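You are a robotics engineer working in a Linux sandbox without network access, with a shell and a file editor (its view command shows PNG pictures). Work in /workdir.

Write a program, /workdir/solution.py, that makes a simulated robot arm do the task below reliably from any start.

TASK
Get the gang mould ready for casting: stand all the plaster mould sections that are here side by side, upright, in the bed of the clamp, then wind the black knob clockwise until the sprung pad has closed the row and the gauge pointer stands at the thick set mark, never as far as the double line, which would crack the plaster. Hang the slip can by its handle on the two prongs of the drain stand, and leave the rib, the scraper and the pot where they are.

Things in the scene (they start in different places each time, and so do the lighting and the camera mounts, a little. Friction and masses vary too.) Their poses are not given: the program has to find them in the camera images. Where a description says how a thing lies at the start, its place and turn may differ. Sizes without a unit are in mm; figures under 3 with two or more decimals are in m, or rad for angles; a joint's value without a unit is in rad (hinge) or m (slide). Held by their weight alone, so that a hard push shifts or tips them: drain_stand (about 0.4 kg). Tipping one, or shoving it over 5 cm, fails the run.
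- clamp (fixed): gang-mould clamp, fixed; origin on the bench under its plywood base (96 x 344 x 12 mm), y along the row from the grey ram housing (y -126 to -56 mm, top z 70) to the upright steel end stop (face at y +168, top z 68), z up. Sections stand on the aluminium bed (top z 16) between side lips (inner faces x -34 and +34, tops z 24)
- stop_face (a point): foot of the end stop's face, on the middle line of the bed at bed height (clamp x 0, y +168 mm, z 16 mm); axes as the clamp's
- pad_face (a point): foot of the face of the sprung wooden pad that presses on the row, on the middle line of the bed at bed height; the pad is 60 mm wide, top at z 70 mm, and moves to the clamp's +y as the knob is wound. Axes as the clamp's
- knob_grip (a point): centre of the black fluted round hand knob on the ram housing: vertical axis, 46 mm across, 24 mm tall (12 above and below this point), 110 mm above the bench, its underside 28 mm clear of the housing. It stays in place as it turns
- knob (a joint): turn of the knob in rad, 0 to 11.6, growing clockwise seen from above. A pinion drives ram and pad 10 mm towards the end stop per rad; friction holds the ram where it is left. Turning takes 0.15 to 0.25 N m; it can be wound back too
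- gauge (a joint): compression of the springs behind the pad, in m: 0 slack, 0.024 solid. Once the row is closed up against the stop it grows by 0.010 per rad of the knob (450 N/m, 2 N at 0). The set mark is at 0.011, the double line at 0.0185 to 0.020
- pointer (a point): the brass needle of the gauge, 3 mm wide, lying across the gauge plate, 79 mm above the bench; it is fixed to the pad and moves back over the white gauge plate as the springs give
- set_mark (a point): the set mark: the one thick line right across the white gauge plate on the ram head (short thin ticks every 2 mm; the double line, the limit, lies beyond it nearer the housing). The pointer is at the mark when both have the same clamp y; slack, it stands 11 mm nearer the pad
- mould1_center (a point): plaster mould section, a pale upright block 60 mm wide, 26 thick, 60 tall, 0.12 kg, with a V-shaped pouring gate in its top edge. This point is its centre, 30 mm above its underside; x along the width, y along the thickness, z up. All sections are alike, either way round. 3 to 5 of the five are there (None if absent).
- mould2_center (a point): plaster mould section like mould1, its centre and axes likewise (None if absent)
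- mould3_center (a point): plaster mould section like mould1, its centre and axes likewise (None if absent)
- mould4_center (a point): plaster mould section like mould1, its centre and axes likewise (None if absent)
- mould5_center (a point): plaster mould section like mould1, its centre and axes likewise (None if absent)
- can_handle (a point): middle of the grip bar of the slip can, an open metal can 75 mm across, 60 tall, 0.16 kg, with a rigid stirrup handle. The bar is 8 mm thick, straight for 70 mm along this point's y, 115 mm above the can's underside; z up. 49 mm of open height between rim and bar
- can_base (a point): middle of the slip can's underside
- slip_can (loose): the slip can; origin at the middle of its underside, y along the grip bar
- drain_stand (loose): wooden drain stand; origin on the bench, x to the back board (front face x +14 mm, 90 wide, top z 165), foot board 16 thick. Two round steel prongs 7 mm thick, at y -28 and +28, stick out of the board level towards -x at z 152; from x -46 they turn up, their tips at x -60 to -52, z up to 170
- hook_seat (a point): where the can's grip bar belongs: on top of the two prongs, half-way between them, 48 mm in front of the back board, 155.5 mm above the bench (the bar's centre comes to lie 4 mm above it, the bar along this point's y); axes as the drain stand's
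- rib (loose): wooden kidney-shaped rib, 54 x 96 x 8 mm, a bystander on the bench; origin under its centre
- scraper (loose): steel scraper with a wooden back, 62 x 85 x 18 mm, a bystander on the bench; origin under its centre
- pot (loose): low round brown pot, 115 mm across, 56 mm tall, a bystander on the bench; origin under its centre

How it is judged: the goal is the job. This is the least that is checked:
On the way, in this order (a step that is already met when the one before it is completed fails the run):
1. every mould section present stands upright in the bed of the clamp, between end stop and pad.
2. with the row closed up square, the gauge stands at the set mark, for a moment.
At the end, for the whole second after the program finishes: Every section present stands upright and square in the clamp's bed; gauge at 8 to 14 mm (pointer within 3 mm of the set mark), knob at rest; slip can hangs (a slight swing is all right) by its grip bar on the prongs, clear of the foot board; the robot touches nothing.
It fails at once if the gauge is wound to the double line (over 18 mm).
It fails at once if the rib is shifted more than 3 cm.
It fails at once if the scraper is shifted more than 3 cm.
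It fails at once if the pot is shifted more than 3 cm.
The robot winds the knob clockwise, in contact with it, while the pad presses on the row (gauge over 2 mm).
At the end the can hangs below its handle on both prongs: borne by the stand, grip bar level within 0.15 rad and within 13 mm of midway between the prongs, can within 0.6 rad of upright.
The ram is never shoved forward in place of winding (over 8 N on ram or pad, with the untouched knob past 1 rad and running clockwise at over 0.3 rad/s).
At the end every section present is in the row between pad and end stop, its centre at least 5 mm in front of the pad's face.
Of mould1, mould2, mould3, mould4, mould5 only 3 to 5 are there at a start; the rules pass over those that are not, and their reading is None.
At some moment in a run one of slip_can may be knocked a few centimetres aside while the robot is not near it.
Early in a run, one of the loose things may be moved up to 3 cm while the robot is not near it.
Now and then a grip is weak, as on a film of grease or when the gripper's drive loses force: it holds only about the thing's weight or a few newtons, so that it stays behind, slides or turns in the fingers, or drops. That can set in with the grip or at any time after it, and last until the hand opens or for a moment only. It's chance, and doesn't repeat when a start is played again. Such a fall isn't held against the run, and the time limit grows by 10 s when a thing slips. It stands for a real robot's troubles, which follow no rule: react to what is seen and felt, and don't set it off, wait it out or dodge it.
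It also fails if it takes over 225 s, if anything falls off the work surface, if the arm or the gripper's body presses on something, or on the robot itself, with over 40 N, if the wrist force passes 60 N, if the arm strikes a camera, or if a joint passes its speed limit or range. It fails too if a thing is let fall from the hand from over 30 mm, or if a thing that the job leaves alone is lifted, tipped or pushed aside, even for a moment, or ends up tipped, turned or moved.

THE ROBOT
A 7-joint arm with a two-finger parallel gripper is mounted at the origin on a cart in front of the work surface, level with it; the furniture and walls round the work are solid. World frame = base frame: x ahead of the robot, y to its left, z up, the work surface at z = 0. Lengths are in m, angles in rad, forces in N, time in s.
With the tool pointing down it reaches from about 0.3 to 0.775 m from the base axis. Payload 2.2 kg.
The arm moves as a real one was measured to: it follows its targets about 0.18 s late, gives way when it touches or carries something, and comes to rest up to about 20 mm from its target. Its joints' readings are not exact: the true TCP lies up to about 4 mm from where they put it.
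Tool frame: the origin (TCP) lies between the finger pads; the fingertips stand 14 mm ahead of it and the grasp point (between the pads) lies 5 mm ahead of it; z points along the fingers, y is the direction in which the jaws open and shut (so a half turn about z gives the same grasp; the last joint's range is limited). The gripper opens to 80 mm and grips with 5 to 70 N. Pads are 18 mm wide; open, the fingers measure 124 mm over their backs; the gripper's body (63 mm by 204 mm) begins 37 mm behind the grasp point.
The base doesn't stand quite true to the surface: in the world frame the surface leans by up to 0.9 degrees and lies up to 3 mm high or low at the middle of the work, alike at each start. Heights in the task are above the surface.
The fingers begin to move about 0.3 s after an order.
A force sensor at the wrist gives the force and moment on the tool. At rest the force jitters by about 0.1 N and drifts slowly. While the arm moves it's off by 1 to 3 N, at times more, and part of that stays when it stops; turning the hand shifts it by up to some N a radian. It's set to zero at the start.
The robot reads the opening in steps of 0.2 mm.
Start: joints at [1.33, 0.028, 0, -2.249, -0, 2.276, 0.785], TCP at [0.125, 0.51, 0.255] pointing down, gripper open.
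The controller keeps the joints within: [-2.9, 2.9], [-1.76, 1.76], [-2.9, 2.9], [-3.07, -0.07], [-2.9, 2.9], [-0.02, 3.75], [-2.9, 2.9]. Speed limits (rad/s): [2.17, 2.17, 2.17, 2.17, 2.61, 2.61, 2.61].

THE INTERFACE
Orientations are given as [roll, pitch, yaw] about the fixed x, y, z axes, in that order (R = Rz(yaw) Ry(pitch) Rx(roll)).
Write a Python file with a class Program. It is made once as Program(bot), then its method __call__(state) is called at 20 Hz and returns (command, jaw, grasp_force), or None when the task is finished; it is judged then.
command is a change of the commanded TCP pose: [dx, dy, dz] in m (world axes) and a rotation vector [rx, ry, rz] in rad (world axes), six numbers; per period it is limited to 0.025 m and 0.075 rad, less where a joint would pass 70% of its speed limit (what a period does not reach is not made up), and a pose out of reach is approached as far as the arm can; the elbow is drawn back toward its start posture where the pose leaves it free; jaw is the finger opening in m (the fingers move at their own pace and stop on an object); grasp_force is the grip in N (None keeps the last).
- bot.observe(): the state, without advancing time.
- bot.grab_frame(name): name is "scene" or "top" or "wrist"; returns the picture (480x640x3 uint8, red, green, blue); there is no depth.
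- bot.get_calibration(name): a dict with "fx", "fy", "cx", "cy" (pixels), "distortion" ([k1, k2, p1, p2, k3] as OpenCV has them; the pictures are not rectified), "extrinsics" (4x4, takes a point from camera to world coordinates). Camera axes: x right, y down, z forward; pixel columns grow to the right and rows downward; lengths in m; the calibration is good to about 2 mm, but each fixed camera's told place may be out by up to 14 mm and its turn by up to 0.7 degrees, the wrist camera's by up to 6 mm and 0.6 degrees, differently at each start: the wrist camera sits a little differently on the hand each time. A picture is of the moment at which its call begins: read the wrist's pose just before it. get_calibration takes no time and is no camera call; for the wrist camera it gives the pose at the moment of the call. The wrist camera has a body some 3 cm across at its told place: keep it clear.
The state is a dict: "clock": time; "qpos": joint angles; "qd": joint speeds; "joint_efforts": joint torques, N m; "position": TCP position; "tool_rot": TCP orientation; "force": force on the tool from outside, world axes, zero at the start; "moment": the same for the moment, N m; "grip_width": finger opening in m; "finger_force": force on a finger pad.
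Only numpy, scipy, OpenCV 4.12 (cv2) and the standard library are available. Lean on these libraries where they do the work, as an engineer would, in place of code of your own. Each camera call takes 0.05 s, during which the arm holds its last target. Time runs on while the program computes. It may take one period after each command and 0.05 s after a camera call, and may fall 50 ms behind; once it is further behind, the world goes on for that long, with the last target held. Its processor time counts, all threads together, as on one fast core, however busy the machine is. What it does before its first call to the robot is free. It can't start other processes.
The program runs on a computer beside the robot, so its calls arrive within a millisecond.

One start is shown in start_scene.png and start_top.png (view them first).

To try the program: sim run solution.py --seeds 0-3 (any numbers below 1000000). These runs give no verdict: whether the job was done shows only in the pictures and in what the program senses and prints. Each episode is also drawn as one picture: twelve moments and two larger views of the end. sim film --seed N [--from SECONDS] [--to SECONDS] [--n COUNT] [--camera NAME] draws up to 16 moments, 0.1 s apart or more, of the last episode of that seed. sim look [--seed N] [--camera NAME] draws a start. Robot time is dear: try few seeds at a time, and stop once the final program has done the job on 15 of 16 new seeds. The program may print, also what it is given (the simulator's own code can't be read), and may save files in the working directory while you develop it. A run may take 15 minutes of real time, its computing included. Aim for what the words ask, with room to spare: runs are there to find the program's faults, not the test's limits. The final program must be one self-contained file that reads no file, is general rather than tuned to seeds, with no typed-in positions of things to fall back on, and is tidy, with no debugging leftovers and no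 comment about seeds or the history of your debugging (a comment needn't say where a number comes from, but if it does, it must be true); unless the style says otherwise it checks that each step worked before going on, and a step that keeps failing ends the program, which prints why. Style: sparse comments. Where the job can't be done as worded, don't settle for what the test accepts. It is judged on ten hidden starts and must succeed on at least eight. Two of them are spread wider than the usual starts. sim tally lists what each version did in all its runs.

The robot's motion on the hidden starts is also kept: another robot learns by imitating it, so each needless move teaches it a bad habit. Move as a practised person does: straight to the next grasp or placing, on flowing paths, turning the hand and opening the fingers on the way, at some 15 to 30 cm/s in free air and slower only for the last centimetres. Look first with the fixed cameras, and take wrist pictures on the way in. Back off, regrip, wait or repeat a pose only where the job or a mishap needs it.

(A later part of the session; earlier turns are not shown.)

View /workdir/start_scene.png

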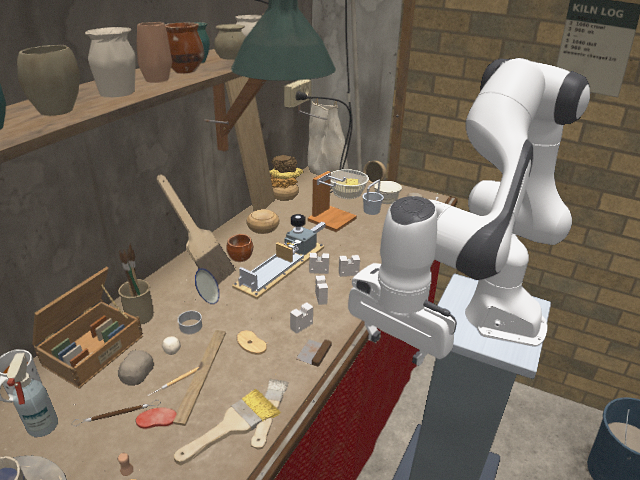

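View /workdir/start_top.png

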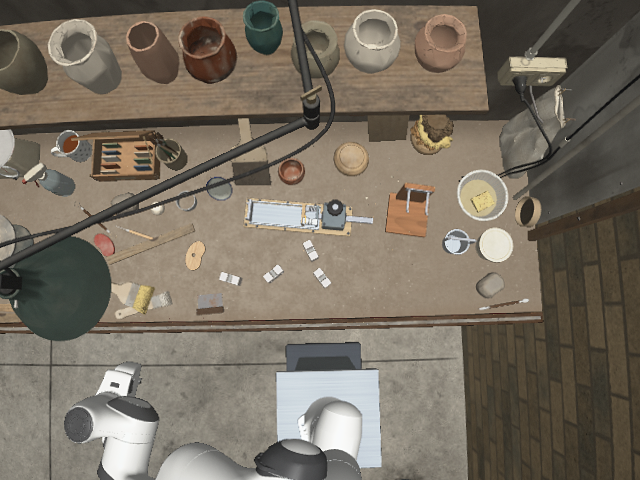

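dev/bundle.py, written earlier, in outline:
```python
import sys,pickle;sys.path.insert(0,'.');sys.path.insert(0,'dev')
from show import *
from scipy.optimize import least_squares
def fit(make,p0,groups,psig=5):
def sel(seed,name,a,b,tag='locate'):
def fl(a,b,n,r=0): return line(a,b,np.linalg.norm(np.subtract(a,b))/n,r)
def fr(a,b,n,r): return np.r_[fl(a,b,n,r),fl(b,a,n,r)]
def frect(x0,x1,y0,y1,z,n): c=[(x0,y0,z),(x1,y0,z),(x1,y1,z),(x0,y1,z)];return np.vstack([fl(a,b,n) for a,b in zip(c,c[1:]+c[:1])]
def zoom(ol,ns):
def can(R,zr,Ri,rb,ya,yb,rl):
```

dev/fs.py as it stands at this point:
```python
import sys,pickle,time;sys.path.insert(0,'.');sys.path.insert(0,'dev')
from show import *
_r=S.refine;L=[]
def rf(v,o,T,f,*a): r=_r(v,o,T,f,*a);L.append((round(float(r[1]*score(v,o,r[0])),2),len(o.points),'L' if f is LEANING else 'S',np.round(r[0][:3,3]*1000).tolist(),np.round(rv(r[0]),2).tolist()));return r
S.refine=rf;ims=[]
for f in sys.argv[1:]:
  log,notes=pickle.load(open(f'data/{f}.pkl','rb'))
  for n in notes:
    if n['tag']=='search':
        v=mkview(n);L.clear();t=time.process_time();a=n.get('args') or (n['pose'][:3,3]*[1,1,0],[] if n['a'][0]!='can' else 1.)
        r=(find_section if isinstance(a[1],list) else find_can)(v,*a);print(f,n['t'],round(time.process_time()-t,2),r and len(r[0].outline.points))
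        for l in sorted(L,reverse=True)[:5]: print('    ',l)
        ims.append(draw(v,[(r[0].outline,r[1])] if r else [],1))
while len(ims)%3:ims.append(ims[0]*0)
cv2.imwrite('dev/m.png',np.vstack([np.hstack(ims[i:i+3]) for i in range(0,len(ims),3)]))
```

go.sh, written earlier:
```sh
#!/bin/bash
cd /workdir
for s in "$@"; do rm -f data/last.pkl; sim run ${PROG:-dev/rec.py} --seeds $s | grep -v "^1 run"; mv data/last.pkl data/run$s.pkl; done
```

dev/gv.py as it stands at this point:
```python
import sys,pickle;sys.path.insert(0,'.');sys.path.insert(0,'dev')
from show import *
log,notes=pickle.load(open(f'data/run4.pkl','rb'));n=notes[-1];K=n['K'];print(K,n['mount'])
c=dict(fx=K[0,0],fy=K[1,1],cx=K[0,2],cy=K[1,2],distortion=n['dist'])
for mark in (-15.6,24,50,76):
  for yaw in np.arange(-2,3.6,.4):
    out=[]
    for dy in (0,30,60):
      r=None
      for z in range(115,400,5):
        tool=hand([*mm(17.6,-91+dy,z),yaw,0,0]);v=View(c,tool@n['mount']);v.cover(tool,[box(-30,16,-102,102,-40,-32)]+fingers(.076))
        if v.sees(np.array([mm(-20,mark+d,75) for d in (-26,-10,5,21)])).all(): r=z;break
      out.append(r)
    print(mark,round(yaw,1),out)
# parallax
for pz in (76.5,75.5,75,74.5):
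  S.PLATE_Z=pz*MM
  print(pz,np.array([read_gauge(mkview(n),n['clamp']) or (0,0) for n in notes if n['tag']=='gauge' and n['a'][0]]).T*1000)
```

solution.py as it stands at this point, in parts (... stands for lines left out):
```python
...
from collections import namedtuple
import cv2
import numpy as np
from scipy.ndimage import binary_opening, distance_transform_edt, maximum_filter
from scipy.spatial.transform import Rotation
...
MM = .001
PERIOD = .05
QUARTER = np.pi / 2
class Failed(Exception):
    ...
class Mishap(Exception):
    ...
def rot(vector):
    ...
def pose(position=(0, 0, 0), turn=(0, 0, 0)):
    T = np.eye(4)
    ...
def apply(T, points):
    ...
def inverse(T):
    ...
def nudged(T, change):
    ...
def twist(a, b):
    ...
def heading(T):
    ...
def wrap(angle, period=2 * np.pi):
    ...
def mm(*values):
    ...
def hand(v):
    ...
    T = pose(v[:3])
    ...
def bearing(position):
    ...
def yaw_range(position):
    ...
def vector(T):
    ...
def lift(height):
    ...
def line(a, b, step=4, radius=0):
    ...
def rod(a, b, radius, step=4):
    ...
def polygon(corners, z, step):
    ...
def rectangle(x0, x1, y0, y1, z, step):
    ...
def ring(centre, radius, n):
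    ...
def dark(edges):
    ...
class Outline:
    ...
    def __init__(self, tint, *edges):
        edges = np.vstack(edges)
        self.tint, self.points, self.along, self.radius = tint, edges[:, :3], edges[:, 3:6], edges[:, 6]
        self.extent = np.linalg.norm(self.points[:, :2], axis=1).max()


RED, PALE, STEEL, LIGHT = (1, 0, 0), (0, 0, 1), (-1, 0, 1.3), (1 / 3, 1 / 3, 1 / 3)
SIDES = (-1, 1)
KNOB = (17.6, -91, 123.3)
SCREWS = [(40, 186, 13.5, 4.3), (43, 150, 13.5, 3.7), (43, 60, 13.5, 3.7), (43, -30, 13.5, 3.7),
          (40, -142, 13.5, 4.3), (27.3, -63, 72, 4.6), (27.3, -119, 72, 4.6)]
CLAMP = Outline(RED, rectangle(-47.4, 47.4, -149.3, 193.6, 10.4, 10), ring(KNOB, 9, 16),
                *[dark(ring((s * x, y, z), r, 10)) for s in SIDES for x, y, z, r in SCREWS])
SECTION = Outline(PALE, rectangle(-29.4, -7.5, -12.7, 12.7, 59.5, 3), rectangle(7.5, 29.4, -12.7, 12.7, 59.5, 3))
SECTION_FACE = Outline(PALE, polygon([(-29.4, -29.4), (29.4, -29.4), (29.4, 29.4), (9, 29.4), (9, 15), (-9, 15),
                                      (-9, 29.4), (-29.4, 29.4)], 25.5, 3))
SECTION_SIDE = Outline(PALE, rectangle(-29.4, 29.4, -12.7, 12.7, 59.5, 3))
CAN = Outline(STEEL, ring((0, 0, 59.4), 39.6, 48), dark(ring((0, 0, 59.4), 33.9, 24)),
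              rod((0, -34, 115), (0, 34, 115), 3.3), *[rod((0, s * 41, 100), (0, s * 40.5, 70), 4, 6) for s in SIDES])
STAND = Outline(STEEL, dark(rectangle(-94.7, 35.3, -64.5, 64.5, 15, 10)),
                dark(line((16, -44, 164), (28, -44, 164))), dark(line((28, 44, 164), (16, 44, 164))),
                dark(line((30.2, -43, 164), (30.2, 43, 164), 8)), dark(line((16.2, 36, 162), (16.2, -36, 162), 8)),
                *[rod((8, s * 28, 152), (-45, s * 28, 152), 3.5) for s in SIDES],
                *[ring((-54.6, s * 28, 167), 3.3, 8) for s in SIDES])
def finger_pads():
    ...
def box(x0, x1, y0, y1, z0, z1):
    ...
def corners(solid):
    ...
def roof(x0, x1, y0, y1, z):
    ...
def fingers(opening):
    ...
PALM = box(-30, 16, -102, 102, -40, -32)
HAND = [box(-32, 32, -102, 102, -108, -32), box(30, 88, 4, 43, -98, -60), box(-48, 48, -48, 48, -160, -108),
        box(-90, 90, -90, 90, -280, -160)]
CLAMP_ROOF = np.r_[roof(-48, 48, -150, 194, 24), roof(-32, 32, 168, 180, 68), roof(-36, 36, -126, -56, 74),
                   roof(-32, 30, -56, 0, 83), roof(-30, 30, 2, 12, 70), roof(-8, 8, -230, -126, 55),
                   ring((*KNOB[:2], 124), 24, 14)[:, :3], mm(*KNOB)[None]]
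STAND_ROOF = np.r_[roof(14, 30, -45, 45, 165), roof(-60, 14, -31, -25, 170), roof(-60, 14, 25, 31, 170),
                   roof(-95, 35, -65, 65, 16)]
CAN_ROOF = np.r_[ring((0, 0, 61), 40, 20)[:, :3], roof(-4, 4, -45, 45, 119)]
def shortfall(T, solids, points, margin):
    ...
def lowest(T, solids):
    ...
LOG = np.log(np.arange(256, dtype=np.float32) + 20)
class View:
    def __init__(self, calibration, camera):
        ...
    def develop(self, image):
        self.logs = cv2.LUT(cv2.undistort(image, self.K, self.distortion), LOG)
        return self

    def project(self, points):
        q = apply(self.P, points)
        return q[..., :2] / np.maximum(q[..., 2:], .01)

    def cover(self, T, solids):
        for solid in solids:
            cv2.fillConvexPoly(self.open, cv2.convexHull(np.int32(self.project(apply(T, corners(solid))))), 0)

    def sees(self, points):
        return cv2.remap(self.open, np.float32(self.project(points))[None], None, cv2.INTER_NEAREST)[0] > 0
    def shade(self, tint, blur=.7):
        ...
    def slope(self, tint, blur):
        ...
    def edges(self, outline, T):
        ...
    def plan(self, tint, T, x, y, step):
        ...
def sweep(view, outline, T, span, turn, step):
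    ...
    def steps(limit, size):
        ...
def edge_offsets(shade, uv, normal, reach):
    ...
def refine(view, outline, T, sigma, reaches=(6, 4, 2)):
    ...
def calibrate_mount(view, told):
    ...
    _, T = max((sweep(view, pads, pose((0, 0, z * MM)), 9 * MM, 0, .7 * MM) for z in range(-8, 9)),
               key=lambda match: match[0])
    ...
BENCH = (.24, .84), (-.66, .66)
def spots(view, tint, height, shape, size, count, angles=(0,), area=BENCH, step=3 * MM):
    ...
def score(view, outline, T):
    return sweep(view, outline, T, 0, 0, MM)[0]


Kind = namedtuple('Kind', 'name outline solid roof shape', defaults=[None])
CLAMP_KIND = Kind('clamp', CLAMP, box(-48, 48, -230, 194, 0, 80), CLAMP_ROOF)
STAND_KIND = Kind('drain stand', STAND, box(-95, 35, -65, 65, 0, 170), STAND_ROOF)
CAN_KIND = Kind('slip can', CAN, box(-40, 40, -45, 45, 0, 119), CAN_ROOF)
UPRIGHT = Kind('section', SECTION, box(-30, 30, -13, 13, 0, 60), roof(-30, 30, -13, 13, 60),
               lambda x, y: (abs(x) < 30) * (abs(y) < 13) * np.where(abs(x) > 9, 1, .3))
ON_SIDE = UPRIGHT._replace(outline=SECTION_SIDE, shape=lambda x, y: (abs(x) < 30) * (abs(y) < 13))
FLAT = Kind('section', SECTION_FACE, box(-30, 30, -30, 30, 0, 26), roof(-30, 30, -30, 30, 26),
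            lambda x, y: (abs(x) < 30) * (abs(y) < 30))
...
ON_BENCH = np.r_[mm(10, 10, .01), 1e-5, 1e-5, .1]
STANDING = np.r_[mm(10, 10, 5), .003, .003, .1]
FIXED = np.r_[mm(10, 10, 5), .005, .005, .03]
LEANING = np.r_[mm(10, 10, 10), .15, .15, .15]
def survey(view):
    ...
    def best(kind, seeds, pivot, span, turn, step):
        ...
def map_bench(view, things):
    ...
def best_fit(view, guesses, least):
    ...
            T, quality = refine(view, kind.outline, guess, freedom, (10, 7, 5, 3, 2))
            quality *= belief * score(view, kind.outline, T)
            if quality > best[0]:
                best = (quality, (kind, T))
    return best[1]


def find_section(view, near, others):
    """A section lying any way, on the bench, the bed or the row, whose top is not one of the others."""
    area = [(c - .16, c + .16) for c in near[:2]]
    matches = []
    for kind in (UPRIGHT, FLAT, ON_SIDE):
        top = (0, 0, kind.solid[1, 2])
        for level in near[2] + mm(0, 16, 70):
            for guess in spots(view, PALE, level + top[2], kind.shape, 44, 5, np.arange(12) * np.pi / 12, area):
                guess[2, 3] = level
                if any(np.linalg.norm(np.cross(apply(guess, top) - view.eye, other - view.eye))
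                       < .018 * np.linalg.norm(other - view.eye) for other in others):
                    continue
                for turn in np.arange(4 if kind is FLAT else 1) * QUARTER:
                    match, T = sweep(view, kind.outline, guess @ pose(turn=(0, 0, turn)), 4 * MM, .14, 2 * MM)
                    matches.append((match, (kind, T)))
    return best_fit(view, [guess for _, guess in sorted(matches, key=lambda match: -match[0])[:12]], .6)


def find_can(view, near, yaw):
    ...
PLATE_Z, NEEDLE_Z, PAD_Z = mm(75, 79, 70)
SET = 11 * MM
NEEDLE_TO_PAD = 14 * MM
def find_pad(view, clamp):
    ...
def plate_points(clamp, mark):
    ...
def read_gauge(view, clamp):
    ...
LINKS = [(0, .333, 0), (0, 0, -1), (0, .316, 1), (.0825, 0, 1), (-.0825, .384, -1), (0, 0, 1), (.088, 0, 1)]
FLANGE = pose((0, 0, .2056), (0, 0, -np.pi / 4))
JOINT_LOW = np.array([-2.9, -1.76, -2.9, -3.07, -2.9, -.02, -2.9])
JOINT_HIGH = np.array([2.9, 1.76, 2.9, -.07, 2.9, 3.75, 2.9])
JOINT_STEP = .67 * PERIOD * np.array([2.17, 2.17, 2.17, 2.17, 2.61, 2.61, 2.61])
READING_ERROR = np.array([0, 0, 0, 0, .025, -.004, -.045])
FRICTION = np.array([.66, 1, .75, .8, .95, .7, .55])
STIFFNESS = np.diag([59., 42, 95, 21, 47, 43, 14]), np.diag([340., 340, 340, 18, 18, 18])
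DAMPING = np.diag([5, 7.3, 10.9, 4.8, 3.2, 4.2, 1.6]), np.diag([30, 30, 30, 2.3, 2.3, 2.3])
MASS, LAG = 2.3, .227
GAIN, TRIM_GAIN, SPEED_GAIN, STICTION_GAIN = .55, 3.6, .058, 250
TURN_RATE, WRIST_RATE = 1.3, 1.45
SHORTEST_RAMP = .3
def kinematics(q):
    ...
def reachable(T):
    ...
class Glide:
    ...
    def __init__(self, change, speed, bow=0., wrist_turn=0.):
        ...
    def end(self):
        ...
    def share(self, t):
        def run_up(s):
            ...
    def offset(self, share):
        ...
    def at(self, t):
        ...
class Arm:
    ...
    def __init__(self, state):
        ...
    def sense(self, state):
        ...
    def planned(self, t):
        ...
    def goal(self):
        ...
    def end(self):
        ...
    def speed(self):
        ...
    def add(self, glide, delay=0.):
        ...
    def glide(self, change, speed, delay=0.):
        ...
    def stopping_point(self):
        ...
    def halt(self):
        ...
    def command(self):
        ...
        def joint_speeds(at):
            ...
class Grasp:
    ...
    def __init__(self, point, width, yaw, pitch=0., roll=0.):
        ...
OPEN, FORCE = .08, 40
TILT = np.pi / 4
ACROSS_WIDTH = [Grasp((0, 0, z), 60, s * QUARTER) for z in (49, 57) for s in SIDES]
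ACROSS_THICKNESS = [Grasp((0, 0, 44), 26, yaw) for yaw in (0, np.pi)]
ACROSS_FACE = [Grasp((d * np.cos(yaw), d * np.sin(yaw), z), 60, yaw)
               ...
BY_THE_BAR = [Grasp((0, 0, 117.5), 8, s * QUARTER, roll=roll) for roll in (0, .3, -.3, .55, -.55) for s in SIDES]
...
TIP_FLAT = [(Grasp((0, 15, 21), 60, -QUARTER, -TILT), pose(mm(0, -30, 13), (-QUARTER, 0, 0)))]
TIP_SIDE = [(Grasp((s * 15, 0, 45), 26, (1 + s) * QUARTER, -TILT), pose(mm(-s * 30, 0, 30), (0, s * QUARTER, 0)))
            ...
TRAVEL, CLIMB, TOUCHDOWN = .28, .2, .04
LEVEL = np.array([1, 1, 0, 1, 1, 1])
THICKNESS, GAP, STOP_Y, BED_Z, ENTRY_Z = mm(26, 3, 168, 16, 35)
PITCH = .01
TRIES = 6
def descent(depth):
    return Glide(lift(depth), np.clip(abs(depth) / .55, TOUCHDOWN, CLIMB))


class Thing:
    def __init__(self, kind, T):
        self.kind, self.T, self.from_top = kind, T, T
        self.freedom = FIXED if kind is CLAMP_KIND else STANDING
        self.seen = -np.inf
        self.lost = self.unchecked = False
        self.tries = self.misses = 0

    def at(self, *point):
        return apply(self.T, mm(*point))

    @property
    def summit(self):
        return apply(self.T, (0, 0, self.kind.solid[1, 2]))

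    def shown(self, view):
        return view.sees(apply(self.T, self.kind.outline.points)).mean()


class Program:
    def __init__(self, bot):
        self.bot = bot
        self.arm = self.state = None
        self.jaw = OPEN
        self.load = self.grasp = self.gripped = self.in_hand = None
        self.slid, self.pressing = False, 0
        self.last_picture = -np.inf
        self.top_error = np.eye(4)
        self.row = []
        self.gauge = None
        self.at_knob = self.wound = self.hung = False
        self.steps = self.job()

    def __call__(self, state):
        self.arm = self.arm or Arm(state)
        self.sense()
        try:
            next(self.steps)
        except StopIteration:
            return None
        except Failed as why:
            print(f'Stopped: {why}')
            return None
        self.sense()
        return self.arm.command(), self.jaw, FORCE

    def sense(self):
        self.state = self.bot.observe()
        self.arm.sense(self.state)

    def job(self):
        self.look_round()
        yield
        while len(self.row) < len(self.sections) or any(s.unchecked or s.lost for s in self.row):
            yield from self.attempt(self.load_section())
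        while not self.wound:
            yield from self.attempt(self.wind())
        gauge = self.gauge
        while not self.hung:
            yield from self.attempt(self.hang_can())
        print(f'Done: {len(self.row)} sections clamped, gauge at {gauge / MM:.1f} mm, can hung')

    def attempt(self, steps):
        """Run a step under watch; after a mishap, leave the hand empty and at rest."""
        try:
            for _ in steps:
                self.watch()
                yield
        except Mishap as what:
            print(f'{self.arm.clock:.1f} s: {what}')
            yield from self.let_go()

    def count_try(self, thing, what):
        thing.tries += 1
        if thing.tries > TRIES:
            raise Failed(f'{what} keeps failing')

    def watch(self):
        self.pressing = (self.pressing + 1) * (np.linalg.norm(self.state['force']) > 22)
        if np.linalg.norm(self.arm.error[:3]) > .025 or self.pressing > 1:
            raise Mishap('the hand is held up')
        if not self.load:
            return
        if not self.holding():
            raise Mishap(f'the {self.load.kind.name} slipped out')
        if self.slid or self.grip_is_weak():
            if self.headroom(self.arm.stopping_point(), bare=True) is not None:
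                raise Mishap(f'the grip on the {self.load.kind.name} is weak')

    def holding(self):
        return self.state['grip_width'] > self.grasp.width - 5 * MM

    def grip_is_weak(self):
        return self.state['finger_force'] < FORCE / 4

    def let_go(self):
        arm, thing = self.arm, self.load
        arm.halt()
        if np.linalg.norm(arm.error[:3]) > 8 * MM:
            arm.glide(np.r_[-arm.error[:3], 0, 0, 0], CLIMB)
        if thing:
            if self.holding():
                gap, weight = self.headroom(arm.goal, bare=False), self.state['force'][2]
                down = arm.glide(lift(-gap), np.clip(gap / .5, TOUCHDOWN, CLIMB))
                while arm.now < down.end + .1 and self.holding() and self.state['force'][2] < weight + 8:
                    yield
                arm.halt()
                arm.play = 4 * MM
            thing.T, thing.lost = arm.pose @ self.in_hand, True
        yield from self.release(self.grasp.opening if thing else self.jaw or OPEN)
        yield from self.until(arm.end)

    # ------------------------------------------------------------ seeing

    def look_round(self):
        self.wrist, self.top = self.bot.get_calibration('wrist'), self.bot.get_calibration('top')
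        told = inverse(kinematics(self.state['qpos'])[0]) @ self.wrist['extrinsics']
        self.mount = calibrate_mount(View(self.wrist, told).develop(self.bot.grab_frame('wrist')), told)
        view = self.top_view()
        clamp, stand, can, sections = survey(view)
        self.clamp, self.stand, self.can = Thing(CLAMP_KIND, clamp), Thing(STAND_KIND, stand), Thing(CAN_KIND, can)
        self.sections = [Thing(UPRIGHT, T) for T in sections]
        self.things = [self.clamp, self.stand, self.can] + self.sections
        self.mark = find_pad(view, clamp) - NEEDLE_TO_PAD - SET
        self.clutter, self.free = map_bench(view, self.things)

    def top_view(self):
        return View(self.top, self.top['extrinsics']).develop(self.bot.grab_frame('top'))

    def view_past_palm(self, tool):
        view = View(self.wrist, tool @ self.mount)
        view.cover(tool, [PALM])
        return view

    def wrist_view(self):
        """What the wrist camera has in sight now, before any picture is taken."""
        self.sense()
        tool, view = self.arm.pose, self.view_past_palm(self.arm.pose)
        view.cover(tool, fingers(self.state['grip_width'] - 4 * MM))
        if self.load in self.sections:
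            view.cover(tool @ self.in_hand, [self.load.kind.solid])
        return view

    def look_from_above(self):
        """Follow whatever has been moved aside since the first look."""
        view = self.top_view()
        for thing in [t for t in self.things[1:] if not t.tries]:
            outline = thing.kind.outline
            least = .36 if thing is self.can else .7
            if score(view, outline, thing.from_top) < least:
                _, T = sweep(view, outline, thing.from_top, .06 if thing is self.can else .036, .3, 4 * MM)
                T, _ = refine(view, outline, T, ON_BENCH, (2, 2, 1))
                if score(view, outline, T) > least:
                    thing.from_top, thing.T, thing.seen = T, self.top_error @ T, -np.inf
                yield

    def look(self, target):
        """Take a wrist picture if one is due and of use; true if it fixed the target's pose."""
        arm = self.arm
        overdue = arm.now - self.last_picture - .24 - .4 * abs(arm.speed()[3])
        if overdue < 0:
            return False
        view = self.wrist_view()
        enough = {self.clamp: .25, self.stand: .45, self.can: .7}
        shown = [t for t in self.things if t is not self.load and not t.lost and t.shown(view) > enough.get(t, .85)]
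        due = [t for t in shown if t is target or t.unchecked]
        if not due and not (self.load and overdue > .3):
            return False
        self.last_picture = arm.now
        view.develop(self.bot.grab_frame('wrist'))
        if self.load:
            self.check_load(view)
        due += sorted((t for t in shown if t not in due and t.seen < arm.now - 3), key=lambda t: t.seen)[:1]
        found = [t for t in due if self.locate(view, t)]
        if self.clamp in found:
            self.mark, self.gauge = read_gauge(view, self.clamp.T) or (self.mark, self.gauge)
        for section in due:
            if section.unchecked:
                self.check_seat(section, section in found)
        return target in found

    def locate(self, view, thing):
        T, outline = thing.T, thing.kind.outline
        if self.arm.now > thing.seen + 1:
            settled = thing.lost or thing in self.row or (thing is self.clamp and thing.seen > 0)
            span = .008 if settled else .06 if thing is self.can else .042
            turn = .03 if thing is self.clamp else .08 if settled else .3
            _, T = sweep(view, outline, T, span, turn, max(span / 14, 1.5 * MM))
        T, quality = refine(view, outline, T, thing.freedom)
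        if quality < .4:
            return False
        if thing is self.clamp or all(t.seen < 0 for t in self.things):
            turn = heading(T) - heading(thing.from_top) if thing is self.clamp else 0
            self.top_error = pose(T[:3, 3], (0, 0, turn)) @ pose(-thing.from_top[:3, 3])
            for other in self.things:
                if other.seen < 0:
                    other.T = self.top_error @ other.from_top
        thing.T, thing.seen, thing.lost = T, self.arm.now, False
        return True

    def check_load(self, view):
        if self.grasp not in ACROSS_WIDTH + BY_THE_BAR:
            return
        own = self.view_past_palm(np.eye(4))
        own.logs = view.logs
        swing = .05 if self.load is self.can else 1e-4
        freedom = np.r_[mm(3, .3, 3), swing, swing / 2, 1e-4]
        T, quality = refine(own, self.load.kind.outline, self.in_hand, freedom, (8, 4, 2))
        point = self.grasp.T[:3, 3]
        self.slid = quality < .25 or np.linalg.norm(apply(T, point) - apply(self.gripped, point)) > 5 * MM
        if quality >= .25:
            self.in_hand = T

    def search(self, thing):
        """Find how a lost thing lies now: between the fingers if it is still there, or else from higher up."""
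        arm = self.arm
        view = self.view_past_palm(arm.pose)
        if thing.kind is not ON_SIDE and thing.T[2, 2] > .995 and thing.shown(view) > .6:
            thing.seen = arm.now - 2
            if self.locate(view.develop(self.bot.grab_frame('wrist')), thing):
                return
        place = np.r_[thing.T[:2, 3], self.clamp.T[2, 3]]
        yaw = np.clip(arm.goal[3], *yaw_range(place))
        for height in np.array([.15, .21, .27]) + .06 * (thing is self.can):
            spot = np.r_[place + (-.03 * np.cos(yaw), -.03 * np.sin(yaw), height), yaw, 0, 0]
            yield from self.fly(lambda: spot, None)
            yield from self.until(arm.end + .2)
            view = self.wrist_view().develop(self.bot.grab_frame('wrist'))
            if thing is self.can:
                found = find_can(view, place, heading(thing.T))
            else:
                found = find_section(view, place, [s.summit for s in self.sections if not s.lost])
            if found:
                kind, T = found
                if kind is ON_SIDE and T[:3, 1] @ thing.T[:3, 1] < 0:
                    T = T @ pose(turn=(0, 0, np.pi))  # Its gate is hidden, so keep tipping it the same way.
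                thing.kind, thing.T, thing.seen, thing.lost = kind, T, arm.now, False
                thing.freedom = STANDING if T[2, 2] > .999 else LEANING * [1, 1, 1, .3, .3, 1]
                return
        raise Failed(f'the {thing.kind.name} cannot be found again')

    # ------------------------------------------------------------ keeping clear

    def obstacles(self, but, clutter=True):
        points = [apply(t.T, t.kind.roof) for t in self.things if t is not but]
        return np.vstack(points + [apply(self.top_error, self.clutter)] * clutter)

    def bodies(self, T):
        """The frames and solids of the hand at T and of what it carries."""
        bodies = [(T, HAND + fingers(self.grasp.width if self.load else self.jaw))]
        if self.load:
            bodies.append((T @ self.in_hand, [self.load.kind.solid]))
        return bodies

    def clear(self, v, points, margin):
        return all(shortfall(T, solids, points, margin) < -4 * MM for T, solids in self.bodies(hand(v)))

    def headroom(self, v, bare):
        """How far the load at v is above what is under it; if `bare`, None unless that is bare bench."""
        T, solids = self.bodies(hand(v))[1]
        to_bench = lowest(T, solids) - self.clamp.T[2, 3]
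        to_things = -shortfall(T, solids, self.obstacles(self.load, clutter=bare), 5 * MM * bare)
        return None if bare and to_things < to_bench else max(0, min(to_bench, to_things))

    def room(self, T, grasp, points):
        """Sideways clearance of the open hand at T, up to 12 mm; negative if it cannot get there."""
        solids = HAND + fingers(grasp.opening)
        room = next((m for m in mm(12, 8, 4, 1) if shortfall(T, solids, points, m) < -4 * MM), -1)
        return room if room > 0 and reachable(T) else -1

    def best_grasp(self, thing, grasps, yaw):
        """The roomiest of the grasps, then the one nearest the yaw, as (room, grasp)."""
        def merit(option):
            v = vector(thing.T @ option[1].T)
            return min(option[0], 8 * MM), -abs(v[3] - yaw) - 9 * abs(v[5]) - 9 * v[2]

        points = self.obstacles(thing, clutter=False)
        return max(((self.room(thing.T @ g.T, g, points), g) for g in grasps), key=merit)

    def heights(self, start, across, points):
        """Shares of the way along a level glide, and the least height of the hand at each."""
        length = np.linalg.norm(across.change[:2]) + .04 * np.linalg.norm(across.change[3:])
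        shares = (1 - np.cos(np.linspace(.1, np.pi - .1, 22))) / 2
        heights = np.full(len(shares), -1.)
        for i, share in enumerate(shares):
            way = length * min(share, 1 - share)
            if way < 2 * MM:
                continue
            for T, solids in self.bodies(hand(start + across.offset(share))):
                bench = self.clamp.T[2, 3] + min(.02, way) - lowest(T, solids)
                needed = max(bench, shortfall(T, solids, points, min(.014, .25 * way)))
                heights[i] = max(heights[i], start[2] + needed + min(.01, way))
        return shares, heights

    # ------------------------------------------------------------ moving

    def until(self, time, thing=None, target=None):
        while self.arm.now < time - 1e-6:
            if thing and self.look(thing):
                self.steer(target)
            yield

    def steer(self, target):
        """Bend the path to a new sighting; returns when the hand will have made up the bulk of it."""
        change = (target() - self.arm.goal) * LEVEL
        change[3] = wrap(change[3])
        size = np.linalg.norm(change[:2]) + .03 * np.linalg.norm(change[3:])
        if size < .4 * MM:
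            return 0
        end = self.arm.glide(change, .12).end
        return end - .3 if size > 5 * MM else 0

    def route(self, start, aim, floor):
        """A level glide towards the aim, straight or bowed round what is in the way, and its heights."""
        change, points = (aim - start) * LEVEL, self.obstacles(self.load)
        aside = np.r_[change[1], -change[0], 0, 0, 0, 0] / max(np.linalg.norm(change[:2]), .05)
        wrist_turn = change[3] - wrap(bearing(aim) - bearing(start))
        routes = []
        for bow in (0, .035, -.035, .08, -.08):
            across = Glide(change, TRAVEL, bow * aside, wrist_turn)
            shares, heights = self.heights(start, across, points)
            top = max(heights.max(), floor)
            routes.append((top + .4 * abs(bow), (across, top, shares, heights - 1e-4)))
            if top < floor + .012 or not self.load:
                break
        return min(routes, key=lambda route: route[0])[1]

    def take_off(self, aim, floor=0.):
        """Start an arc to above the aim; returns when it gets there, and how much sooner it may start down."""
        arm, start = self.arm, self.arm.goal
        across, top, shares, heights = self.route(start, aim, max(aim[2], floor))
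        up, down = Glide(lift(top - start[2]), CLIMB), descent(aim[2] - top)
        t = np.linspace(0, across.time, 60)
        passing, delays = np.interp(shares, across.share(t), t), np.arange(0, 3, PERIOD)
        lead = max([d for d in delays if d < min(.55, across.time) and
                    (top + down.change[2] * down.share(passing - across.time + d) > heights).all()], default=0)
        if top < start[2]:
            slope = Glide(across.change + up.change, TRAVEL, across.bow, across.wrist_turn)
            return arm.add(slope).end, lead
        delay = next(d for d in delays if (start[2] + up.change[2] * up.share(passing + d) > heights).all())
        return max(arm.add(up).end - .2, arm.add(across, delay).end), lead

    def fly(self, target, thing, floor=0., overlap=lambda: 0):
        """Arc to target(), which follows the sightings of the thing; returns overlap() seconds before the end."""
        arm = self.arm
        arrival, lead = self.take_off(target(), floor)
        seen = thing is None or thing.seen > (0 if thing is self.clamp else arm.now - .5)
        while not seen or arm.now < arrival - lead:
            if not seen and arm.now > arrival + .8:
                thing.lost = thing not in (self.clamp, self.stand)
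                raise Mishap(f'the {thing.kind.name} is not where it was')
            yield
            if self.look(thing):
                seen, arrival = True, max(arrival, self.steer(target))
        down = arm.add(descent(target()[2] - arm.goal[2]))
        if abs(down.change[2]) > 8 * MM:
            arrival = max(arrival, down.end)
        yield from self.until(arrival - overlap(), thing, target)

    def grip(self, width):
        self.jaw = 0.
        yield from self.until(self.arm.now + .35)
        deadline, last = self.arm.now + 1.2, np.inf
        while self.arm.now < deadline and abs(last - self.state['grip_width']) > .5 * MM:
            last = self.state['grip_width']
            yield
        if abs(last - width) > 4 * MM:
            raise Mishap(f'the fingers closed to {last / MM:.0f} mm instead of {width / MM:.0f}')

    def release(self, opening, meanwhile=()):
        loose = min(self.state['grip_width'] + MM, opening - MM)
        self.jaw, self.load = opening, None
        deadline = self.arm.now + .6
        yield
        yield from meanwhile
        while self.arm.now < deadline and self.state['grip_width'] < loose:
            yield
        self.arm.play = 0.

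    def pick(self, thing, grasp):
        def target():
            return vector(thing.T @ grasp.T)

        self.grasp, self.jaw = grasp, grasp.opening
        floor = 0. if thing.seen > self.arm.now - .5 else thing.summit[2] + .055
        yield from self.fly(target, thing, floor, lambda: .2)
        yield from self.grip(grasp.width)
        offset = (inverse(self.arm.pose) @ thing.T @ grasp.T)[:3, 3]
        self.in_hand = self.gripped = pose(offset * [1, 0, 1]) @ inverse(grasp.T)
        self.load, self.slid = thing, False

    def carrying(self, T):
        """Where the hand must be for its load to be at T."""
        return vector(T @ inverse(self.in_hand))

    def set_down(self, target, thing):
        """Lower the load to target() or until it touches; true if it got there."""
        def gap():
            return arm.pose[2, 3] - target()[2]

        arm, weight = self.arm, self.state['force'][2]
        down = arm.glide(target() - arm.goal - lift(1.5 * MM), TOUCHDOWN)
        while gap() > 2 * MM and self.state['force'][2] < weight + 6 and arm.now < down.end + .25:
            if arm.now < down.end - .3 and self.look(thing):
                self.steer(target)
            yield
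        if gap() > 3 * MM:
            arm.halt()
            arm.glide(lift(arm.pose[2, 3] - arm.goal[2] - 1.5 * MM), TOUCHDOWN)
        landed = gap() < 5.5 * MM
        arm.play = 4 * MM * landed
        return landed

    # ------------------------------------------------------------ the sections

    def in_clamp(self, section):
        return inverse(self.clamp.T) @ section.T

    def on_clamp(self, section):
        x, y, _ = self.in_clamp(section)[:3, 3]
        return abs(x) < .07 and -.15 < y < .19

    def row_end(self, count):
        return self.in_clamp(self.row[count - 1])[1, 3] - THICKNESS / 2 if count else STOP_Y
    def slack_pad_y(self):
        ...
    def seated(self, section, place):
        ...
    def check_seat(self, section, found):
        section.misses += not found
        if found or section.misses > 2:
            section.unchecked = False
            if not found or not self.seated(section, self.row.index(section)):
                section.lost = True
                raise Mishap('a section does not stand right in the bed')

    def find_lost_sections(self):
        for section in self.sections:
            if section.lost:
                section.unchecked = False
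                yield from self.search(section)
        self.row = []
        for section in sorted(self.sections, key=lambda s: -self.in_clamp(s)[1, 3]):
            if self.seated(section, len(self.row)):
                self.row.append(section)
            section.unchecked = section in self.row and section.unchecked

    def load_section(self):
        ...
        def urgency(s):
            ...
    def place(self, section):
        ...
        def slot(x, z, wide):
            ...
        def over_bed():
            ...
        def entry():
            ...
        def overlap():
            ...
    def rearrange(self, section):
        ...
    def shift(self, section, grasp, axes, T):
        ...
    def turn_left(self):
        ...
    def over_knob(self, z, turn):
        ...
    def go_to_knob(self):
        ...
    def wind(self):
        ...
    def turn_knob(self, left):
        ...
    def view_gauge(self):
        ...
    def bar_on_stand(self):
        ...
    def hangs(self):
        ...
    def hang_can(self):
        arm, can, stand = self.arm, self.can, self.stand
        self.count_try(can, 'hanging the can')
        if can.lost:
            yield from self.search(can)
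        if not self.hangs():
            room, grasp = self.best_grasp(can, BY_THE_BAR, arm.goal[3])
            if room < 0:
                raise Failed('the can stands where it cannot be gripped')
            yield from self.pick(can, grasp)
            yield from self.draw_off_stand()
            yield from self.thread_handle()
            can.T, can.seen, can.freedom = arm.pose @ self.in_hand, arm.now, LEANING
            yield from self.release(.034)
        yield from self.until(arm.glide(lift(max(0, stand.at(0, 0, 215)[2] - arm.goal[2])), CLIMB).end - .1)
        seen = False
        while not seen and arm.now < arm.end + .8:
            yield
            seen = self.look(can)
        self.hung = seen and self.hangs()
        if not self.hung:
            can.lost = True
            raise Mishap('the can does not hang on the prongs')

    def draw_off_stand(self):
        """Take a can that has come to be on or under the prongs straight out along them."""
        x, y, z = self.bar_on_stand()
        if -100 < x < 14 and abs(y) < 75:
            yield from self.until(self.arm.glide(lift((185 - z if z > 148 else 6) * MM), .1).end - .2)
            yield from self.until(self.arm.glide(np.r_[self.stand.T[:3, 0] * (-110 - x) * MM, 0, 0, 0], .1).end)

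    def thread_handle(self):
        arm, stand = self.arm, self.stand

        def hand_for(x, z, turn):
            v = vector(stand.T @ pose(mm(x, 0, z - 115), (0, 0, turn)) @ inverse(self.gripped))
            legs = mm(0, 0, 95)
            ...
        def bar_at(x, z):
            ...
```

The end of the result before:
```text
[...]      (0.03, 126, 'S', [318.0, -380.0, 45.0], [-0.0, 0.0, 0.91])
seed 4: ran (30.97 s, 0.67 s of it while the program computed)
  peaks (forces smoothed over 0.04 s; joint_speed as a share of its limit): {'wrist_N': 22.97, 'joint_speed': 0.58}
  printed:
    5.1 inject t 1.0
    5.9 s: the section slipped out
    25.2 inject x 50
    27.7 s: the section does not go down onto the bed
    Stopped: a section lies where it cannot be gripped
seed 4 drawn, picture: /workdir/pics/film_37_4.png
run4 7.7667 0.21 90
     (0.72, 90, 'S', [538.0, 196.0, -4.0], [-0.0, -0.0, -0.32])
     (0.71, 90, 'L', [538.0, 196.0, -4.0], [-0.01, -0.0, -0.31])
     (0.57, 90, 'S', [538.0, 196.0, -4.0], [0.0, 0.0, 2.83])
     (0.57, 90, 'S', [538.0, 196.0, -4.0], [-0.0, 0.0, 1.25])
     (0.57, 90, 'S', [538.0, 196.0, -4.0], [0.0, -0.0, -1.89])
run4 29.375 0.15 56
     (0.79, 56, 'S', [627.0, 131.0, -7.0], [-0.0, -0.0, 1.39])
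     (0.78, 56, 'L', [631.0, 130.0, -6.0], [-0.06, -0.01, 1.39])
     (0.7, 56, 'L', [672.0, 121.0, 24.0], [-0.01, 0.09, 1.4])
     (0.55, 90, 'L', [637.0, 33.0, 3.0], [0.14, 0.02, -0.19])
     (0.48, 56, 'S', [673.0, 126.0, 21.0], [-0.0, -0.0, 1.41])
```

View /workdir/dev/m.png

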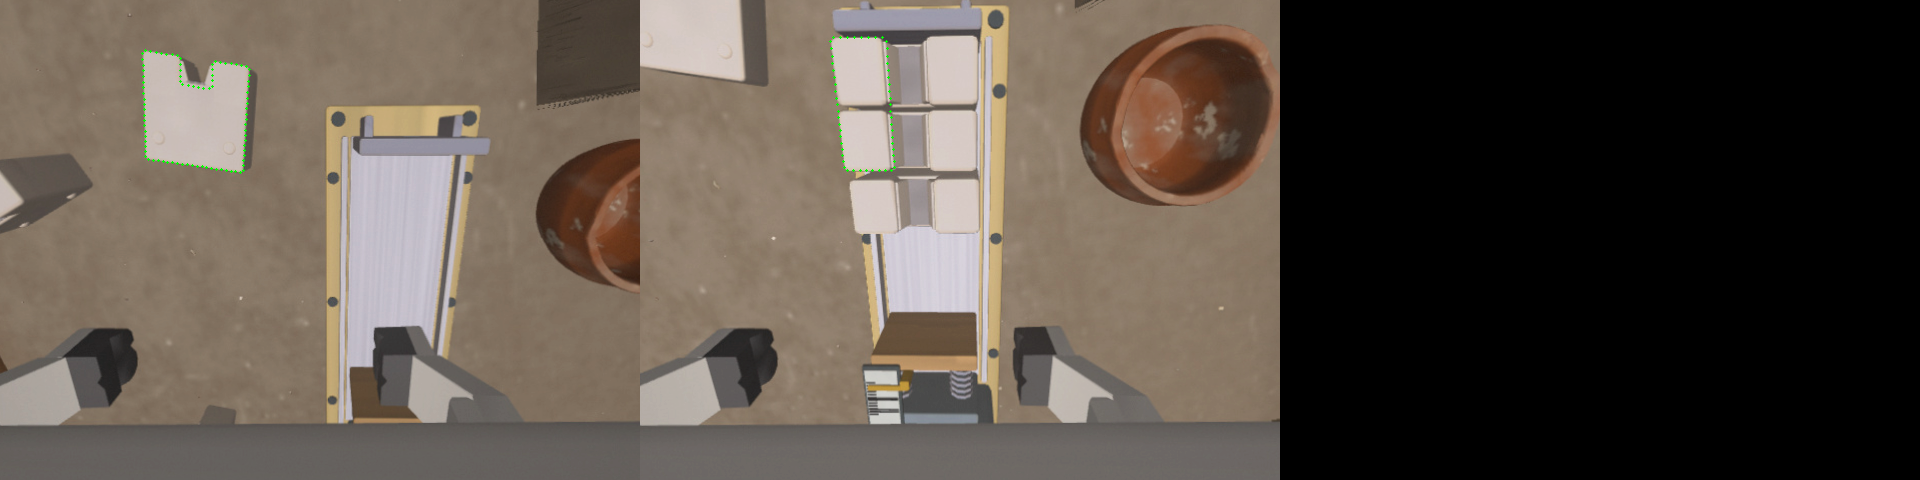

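```bash
cd /workdir && python3 - <<'E'
exec(open('dev/ed.py').read())
between("    def cover(self, T, solids):","    def sees",'''    def silhouette(self, T, solid):
        return cv2.convexHull(np.int32(self.project(apply(T, corners(solid))).round()))

    def cover(self, T, solids):
        for solid in solids:
            cv2.fillConvexPoly(self.open, self.silhouette(T, solid), 0)

    def erase(self, T, solid):
        self.cover(T, [solid])
        cv2.fillConvexPoly(self.logs, self.silhouette(T, solid), np.median(self.logs[::8, ::8], axis=(0, 1)).tolist())
        self.cache = {}

''')
between("def find_section(view","    area = [",'''def find_section(view, near):
    """A section lying any way, on the bench, the bed or the row."""
''')
between("        top = (0, 0, kind.solid[1, 2])","                for turn in np.arange(4",'''        for level in near[2] + mm(0, 16, 70):
            for guess in spots(view, PALE, level + kind.solid[1, 2], kind.shape, 44, 4, np.arange(12) * np.pi / 12, area):
                guess[2, 3] = level
''')
rep('''                found = find_section(view, place, [s.summit for s in self.sections if not s.lost])
''','''                found = find_section(self.without_known_sections(view), place)
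''')
rep('''    def search(self, thing):''','''    def without_known_sections(self, view):
        known = [s for s in self.sections if not s.lost and s.shown(view) > 0]
        for section in known:
            section.lost = section.shown(view) > .85 and not self.locate(view, section)
        for section in known:
            if not section.lost:
                top = section.kind.solid + mm(-1, 1)[:, None]
                top[0, 2] = top[1, 2] - 2 * MM
                view.erase(section.T, top)
        return view

    def search(self, thing):''')
between("        swing = .05 if self.load","    def without_known",'''        outline, swing = self.load.kind.outline, .05 if self.load is self.can else 1e-4
        _, T = max((sweep(own, outline, pose((0, 0, drop)) @ self.in_hand, MM, 0, MM) for drop in mm(*range(0, 25, 2))),
                   key=lambda match: match[0])
        T, quality = refine(own, outline, T, np.r_[mm(3, .3, 3), swing, swing / 2, 1e-4], (6, 4, 2))
        point = self.grasp.T[:3, 3]
        self.slid = quality < .3 or np.linalg.norm(apply(T, point) - apply(self.gripped, point)) > 6 * MM
        if quality >= .3:
            drop = T[2, 3] - self.in_hand[2, 3]
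            if self.slid and drop > 3 * MM:
                self.arm.glide(lift(drop), CLIMB)
            self.in_hand = T

''')
rep('''            if self.headroom(self.arm.stopping_point(), bare=True) is not None:''','''            stop = self.arm.stopping_point()
            just_lifted = np.linalg.norm((hand(stop) @ self.gripped - self.load.T)[:2, 3]) < .012
            if just_lifted or self.headroom(stop, bare=True) is not None:''')
between("    def find_lost_sections(self):","        self.row = []\n        for section in sorted",'''    def find_lost_sections(self):
        while lost := [s for s in self.sections if s.lost]:
            self.count_try(lost[0], 'finding a section')
            lost[0].unchecked = False
            yield from self.search(lost[0])
''')
rep("TRIES = 6","TRIES = 12")
save()
E
cat > dev/z2.py <<'E'
import sys;sys.path.insert(0,'dev')
from bundle import *
n=[n for n in pickle.load(open('data/run4.pkl','rb'))[1] if n['tag']=='search'][0]
cv2.imwrite('dev/m.png',zoom(SECTION_FACE,[n]))
log,notes=pickle.load(open('data/run4.pkl','rb'))
p=Program(None);p.wrist=dict(fx=n['K'][0,0],fy=n['K'][1,1],cx=n['K'][0,2],cy=n['K'][1,2],distortion=n['dist']);p.mount=n['mount'];p.can=None
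class A:
    def glide(s,*a): print('lift',a[0][2])
p.arm=A();H=[n for n in notes if n['tag']=='held' and 23<n['t']<28];p.load=Thing(UPRIGHT,None);p.in_hand=p.gripped=H[0]['a'][1];p.grasp=ACROSS_WIDTH[0]
import time
for n in H: v=mkview(n);t=time.process_time();p.check_load(v);print(n['t'],p.in_hand[:3,3]*1000,p.slid,'was',n['a'][1][:3,3]*1000,round(n['a'][2],2),round(time.process_time()-t,3))
E
python3 dev/z2.py; python3 dev/show.py 4 log 25 28 2
```

View /workdir/dev/m.png

```text
23.525 [ 0.7  -0.18 49.92] False was [ 0.98 -0.08 49.51] 0.82 0.009
24.225 [ 0.55 -0.25 50.13] False was [ 0.81 -0.15 49.78] 0.76 0.006
24.875 [ 0.5  -0.29 50.24] False was [ 0.64 -0.22 50.01] 0.79 0.006
25.175 [ 0.45 -0.31 50.27] False was [ 0.52 -0.26 50.15] 0.79 0.006
25.475 [ 0.38 -0.31 50.33] False was [ 0.47 -0.28 50.23] 0.79 0.006
lift 0.0072246060874125925
25.775 [ 1.42 -1.27 57.56] True was [ 0.47 -0.3  48.89] 0.05 0.006
lift 0.005164873582059103
26.075 [ 0.08 -1.19 62.72] True was [ 0.47 -0.3  53.1 ] 0.11 0.008
26.375 [ 0.15 -1.16 62.69] True was [-0.93 -0.29 51.32] 0.13 0.008
26.675 [ 0.15 -1.16 62.69] True was [-0.56 -0.31 50.88] 0.13 0.009
26.975 [ 0.23 -1.09 62.59] True was [-0.74 -0.3  51.1 ] 0.11 0.009
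27.275 [ 0.35 -1.04 62.5 ] True was [-0.74 -0.3  51.1 ] 0.11 0.01
27.575 [ 0.42 -0.99 62.39] True was [-0.76 -0.3  51.1 ] 0.13 0.009
25.02 [520.8  65.8  80.7] 1.37 v19 [-0.5 -1.9  1.1] F [ 1.1  0.2 -2.4] Mz0.01 w59.7 f40 cpu1 load_section/place/until
25.12 [530.6  78.5  80.2] 1.39 v14 [-0.  -0.7  1.7] F [ 0.1  0.8 -1.4] Mz0.01 w59.7 f40 cpu2 load_section/place/until
25.27 [550.7  88.4  81.3] 1.40 v16 [-2.1 -0.5  0.8] F [ 0.5  1.7 -1.7] Mz0.01 w60.0 f40 cpu1 load_section/place/until
25.38 [564.7  89.7  81.8] 1.40 v13 [-1.9 -1.4  0.4] F [ 0.2  0.7 -1.2] Mz0.01 w60.0 f40 cpu1 load_section/place/until
25.52 [587.7  86.3  82. ] 1.40 v19 [-0.9 -1.2  0.4] F [-0.6 -0.5 -1.8] Mz0.01 w60.0 f40 cpu26 load_section/place/set_down
25.62 [605.8  82.2  83. ] 1.40 v16 [-2.5  0.6 -0.5] F [ 0.8 -0.6 -0.7] Mz0.04 w60.0 f40 cpu3 load_section/place/set_down
25.73 [619.5  79.   83.4] 1.40 v12 [-1.2  1.7 -0.9] F [ 0.  -0.2 -0.3] Mz0.01 w60.0 f40 cpu1 load_section/place/set_down
25.88 [634.8  77.2  83.1] 1.40 v8 [-0.1  1.3 -0.7] F [ 0.4 -0.2  0.3] Mz0.00 w60.0 f40 cpu2 load_section/place/set_down
25.98 [640.4  77.2  82.2] 1.40 v4 [ 0.2  0.8 -0.4] F [ 0.4 -0.   0.1] Mz0.00 w60.0 f40 cpu2 load_section/place/set_down
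26.12 [643.1  77.5  80.9] 1.40 v1 [ 0.1  1.  -1.6] F [-0.8  0.2  2.9] Mz-0.00 w60.0 f40 cpu16 load_section/place/until
26.23 [643.4  77.6  80.8] 1.40 v0 [ 0.1  1.6 -4.1] F [-0.9 -0.2  3.8] Mz-0.02 w60.2 f40 cpu4 load_section/place/until
26.32 [643.6  78.1  80.7] 1.40 v1 [ 0.2  2.1 -7. ] F [-1.5 -1.2  6.4] Mz-0.01 w60.2 f40 cpu2 load_section/place/until
26.48 [644.5  79.4  80.6] 1.40 v1 [ -0.5   1.9 -10.7] F [-1.7 -1.4  8. ] Mz-0.03 w60.2 f40 cpu2 load_section/place/until
26.57 [644.6  79.7  80.6] 1.40 v0 [ -0.7   1.5 -10.2] F [-1.  -1.7  7. ] Mz-0.02 w60.2 f40 cpu4 load_section/place/until
26.73 [644.7  79.6  80.7] 1.40 v0 [-1.  -0.  -4.9] F [-0.6 -1.   4.3] Mz-0.02 w60.2 f40 cpu16 load_section/place/until
26.82 [644.7  79.4  80.8] 1.40 v0 [-1.3 -1.1 -1.1] F [-0.5 -0.4  3.1] Mz-0.02 w60.2 f40 cpu4 load_section/place/set_down
26.93 [644.8  79.3  80.8] 1.40 v0 [-1.4 -1.6  1.2] F [-0.7  0.1  2.3] Mz-0.01 w60.2 f40 cpu3 load_section/place/set_down
27.07 [644.8  79.   80.9] 1.40 v0 [-1.4 -1.6  1.9] F [-0.1  0.6  1.3] Mz0.02 w60.2 f40 cpu2 load_section/place/set_down
27.18 [644.8  79.   80.9] 1.40 v0 [-1.4 -1.5  1.8] F [0.1 0.6 1.4] Mz0.03 w60.2 f40 cpu2 load_section/place/set_down
27.32 [644.7  79.   80.8] 1.40 v0 [-1.4 -1.2  0.8] F [0.1 0.6 2.7] Mz0.01 w60.2 f40 cpu16 load_section/place/set_down
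27.43 [644.7  79.   80.7] 1.40 v0 [-1.3 -0.7 -0.8] F [-0.2  0.7  3.8] Mz0.02 w60.2 f40 cpu2 load_section/place/set_down
27.52 [644.6  79.2  80.6] 1.40 v0 [-1.1 -0.2 -3.2] F [-0.1  0.   6.4] Mz0.01 w60.2 f40 cpu3 load_section/place/set_down
27.68 [644.7  79.7  80.5] 1.40 v0 [-0.9  0.6 -7.6] F [-2.2 -1.3 11. ] Mz-0.04 w60.2 f40 cpu3 let_go
27.77 [644.7  79.9  80.3] 1.40 v0 [ -0.8   1.4 -10.7] F [-3.5 -2.  14.6] Mz-0.07 w60.2 f40 cpu2 let_go
27.88 [644.8  80.2  80.2] 1.40 v1 [ -0.8   1.8 -13.4] F [-4.  -2.5 18.2] Mz-0.03 w60.2 f40 cpu1 let_go
27.98 [645.5  81.1  80.1] 1.40 v2 [ -1.4   1.7 -16.1] F [-4.3 -2.6 19.6] Mz-0.05 w60.2 f40 cpu1 let_go/release
```

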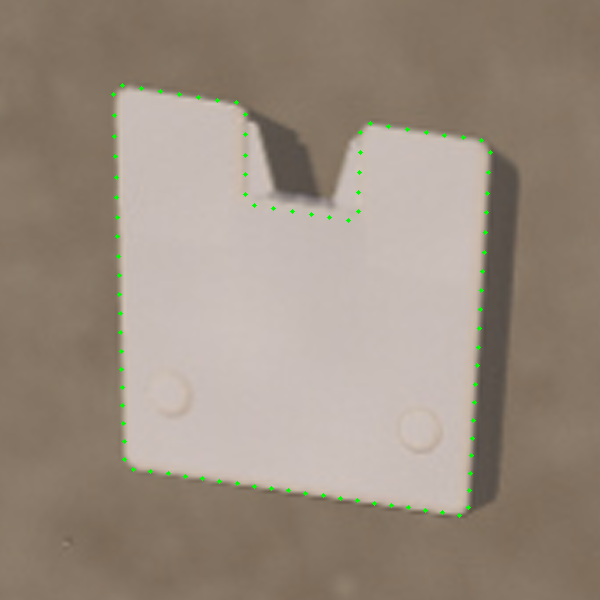

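```bash
cd /workdir && python3 - <<'E'
exec(open('dev/ed.py').read())
between("SECTION_FACE = ","SECTION_SIDE",'''SECTION_FACE = Outline(PALE, polygon([(-29.4, -29.4), (29.4, -29.4), (29.4, 29.4), (7.7, 29.4), (4.7, 17.5),
                                      (-4.7, 17.5), (-7.7, 29.4), (-29.4, 29.4)], 25.5, 3))
''')
between("    def let_go(self):","            thing.T, thing.lost = arm.pose",'''    def touching(self):
        return self.state['force'][2] > self.free_force + 4

    def let_go(self):
        arm, thing = self.arm, self.load
        arm.halt()
        if np.linalg.norm(arm.error[:3]) > 8 * MM:
            arm.glide(np.r_[arm.pose[:3, 3] - arm.goal[:3], 0, 0, 0], CLIMB)
        if thing:
            if self.holding() and not self.touching():
                gap = self.headroom(arm.goal, bare=False)
                down = arm.glide(lift(-gap), np.clip(gap / .5, TOUCHDOWN, CLIMB))
                while arm.now < down.end + .1 and self.holding() and not self.touching():
                    yield
                self.come_to_rest()
''')
rep('''        arm, weight = self.arm, self.state['force'][2]
''','''        arm = self.arm
''')
rep("self.state['force'][2] < weight + 6 and","not self.touching() and")
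between("        if gap() > 3 * MM:\n","    # ------------------------------------------------------------ the sections",'''        landed = gap() < 5.5 * MM
        if gap() > 3 * MM:
            self.come_to_rest()
        arm.play = 4 * MM * landed
        return landed

    def come_to_rest(self):
        """Stop going down, and ease off if the load already bears on something."""
        arm = self.arm
        arm.halt()
        if self.touching():
            arm.glide(lift(arm.pose[2, 3] - arm.goal[2] - MM), CLIMB)
        arm.play = 4 * MM

''')
rep('''        yield from self.grip(grasp.width)
        offset''','''        self.free_force = self.state['force'][2]
        yield from self.grip(grasp.width)
        offset''')
rep("self.slid, self.pressing = False, 0","self.slid, self.pressing, self.free_force = False, 0, 0.")
save()
E
python3 - <<'E'
import pickle,numpy as np
for f in ('old4','run2','run3','run10','run21'):
    log,_=pickle.load(open(f'/workdir/data/{f}.pkl','rb'));out=[];base=None;mx=-9;prev=''
    for l in log:
        s=l['stack'];fz=l['st']['force'][2]
        if 'pick/grip' in s and 'pick/grip' not in prev: 
            if base is not None: out.append((round(base,1),round(mx-base,1)))
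            base=float(fz);mx=-9
        if base is not None and (s.endswith('place/until') or s.endswith('thread_handle') or s.endswith('/fly/until') and 'pick' not in s and 'knob' not in s): mx=max(mx,float(fz))
        prev=s
    print(f,out+[(round(base,1),round(mx-base,1))])
E
echo '[[1,"t",1.0],[4,"x",75],[7,"t",1.2]]' > dev/plan.json; PROG=dev/drop.py dev/go.sh 4;  python3 dev/fs.py run4
```

View /workdir/dev/m.png

```text
old4 [(-0.7, 0.1), (-0.4, -0.0), (-0.0, -0.8), (0.1, -0.9), (-0.3, -8.7), (0.0, -9.0)]
run2 [(0.1, -1.2), (0.9, -1.1), (-0.6, 0.2), (-0.1, -0.3), (0.3, -0.6), (-0.2, -0.8)]
run3 [(-0.7, 0.2), (0.9, -1.3), (-0.1, -0.0), (-1.2, 0.7), (-1.3, 0.2), (-0.1, -0.6), (-0.5, -0.4)]
run10 [(0.7, -1.8), (-0.5, 0.2), (-0.9, 1.1), (0.0, -0.3), (0.2, -1.3)]
run21 [(-0.1, 0.1), (0.0, -0.0), (0.2, -0.7), (0.2, -0.7)]
seed 4: ran (77.88 s, 1.38 s of it while the program computed)
  peaks (forces smoothed over 0.04 s; joint_speed as a share of its limit): {'wrist_N': 10.49, 'joint_speed': 0.69}
  printed:
    5.0 inject t 1.0
    5.9 s: the section slipped out
    24.9 inject x 75
    25.8 s: the section slipped out
    47.1 inject t 1.2
    Done: 4 sections clamped, gauge at 11.1 mm, can hung
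seed 4 drawn, picture: /workdir/pics/film_38_4.png
Traceback (most recent call last):
  File "/workdir/dev/fs.py", line 11, in <module>
    r=(find_section if isinstance(a[1],list) else find_can)(v,*a);print(f,n['t'],round(time.process_time()-t,2),r and len(r[0].outline.points))
                                  ~^^^
IndexError: tuple index out of range
```

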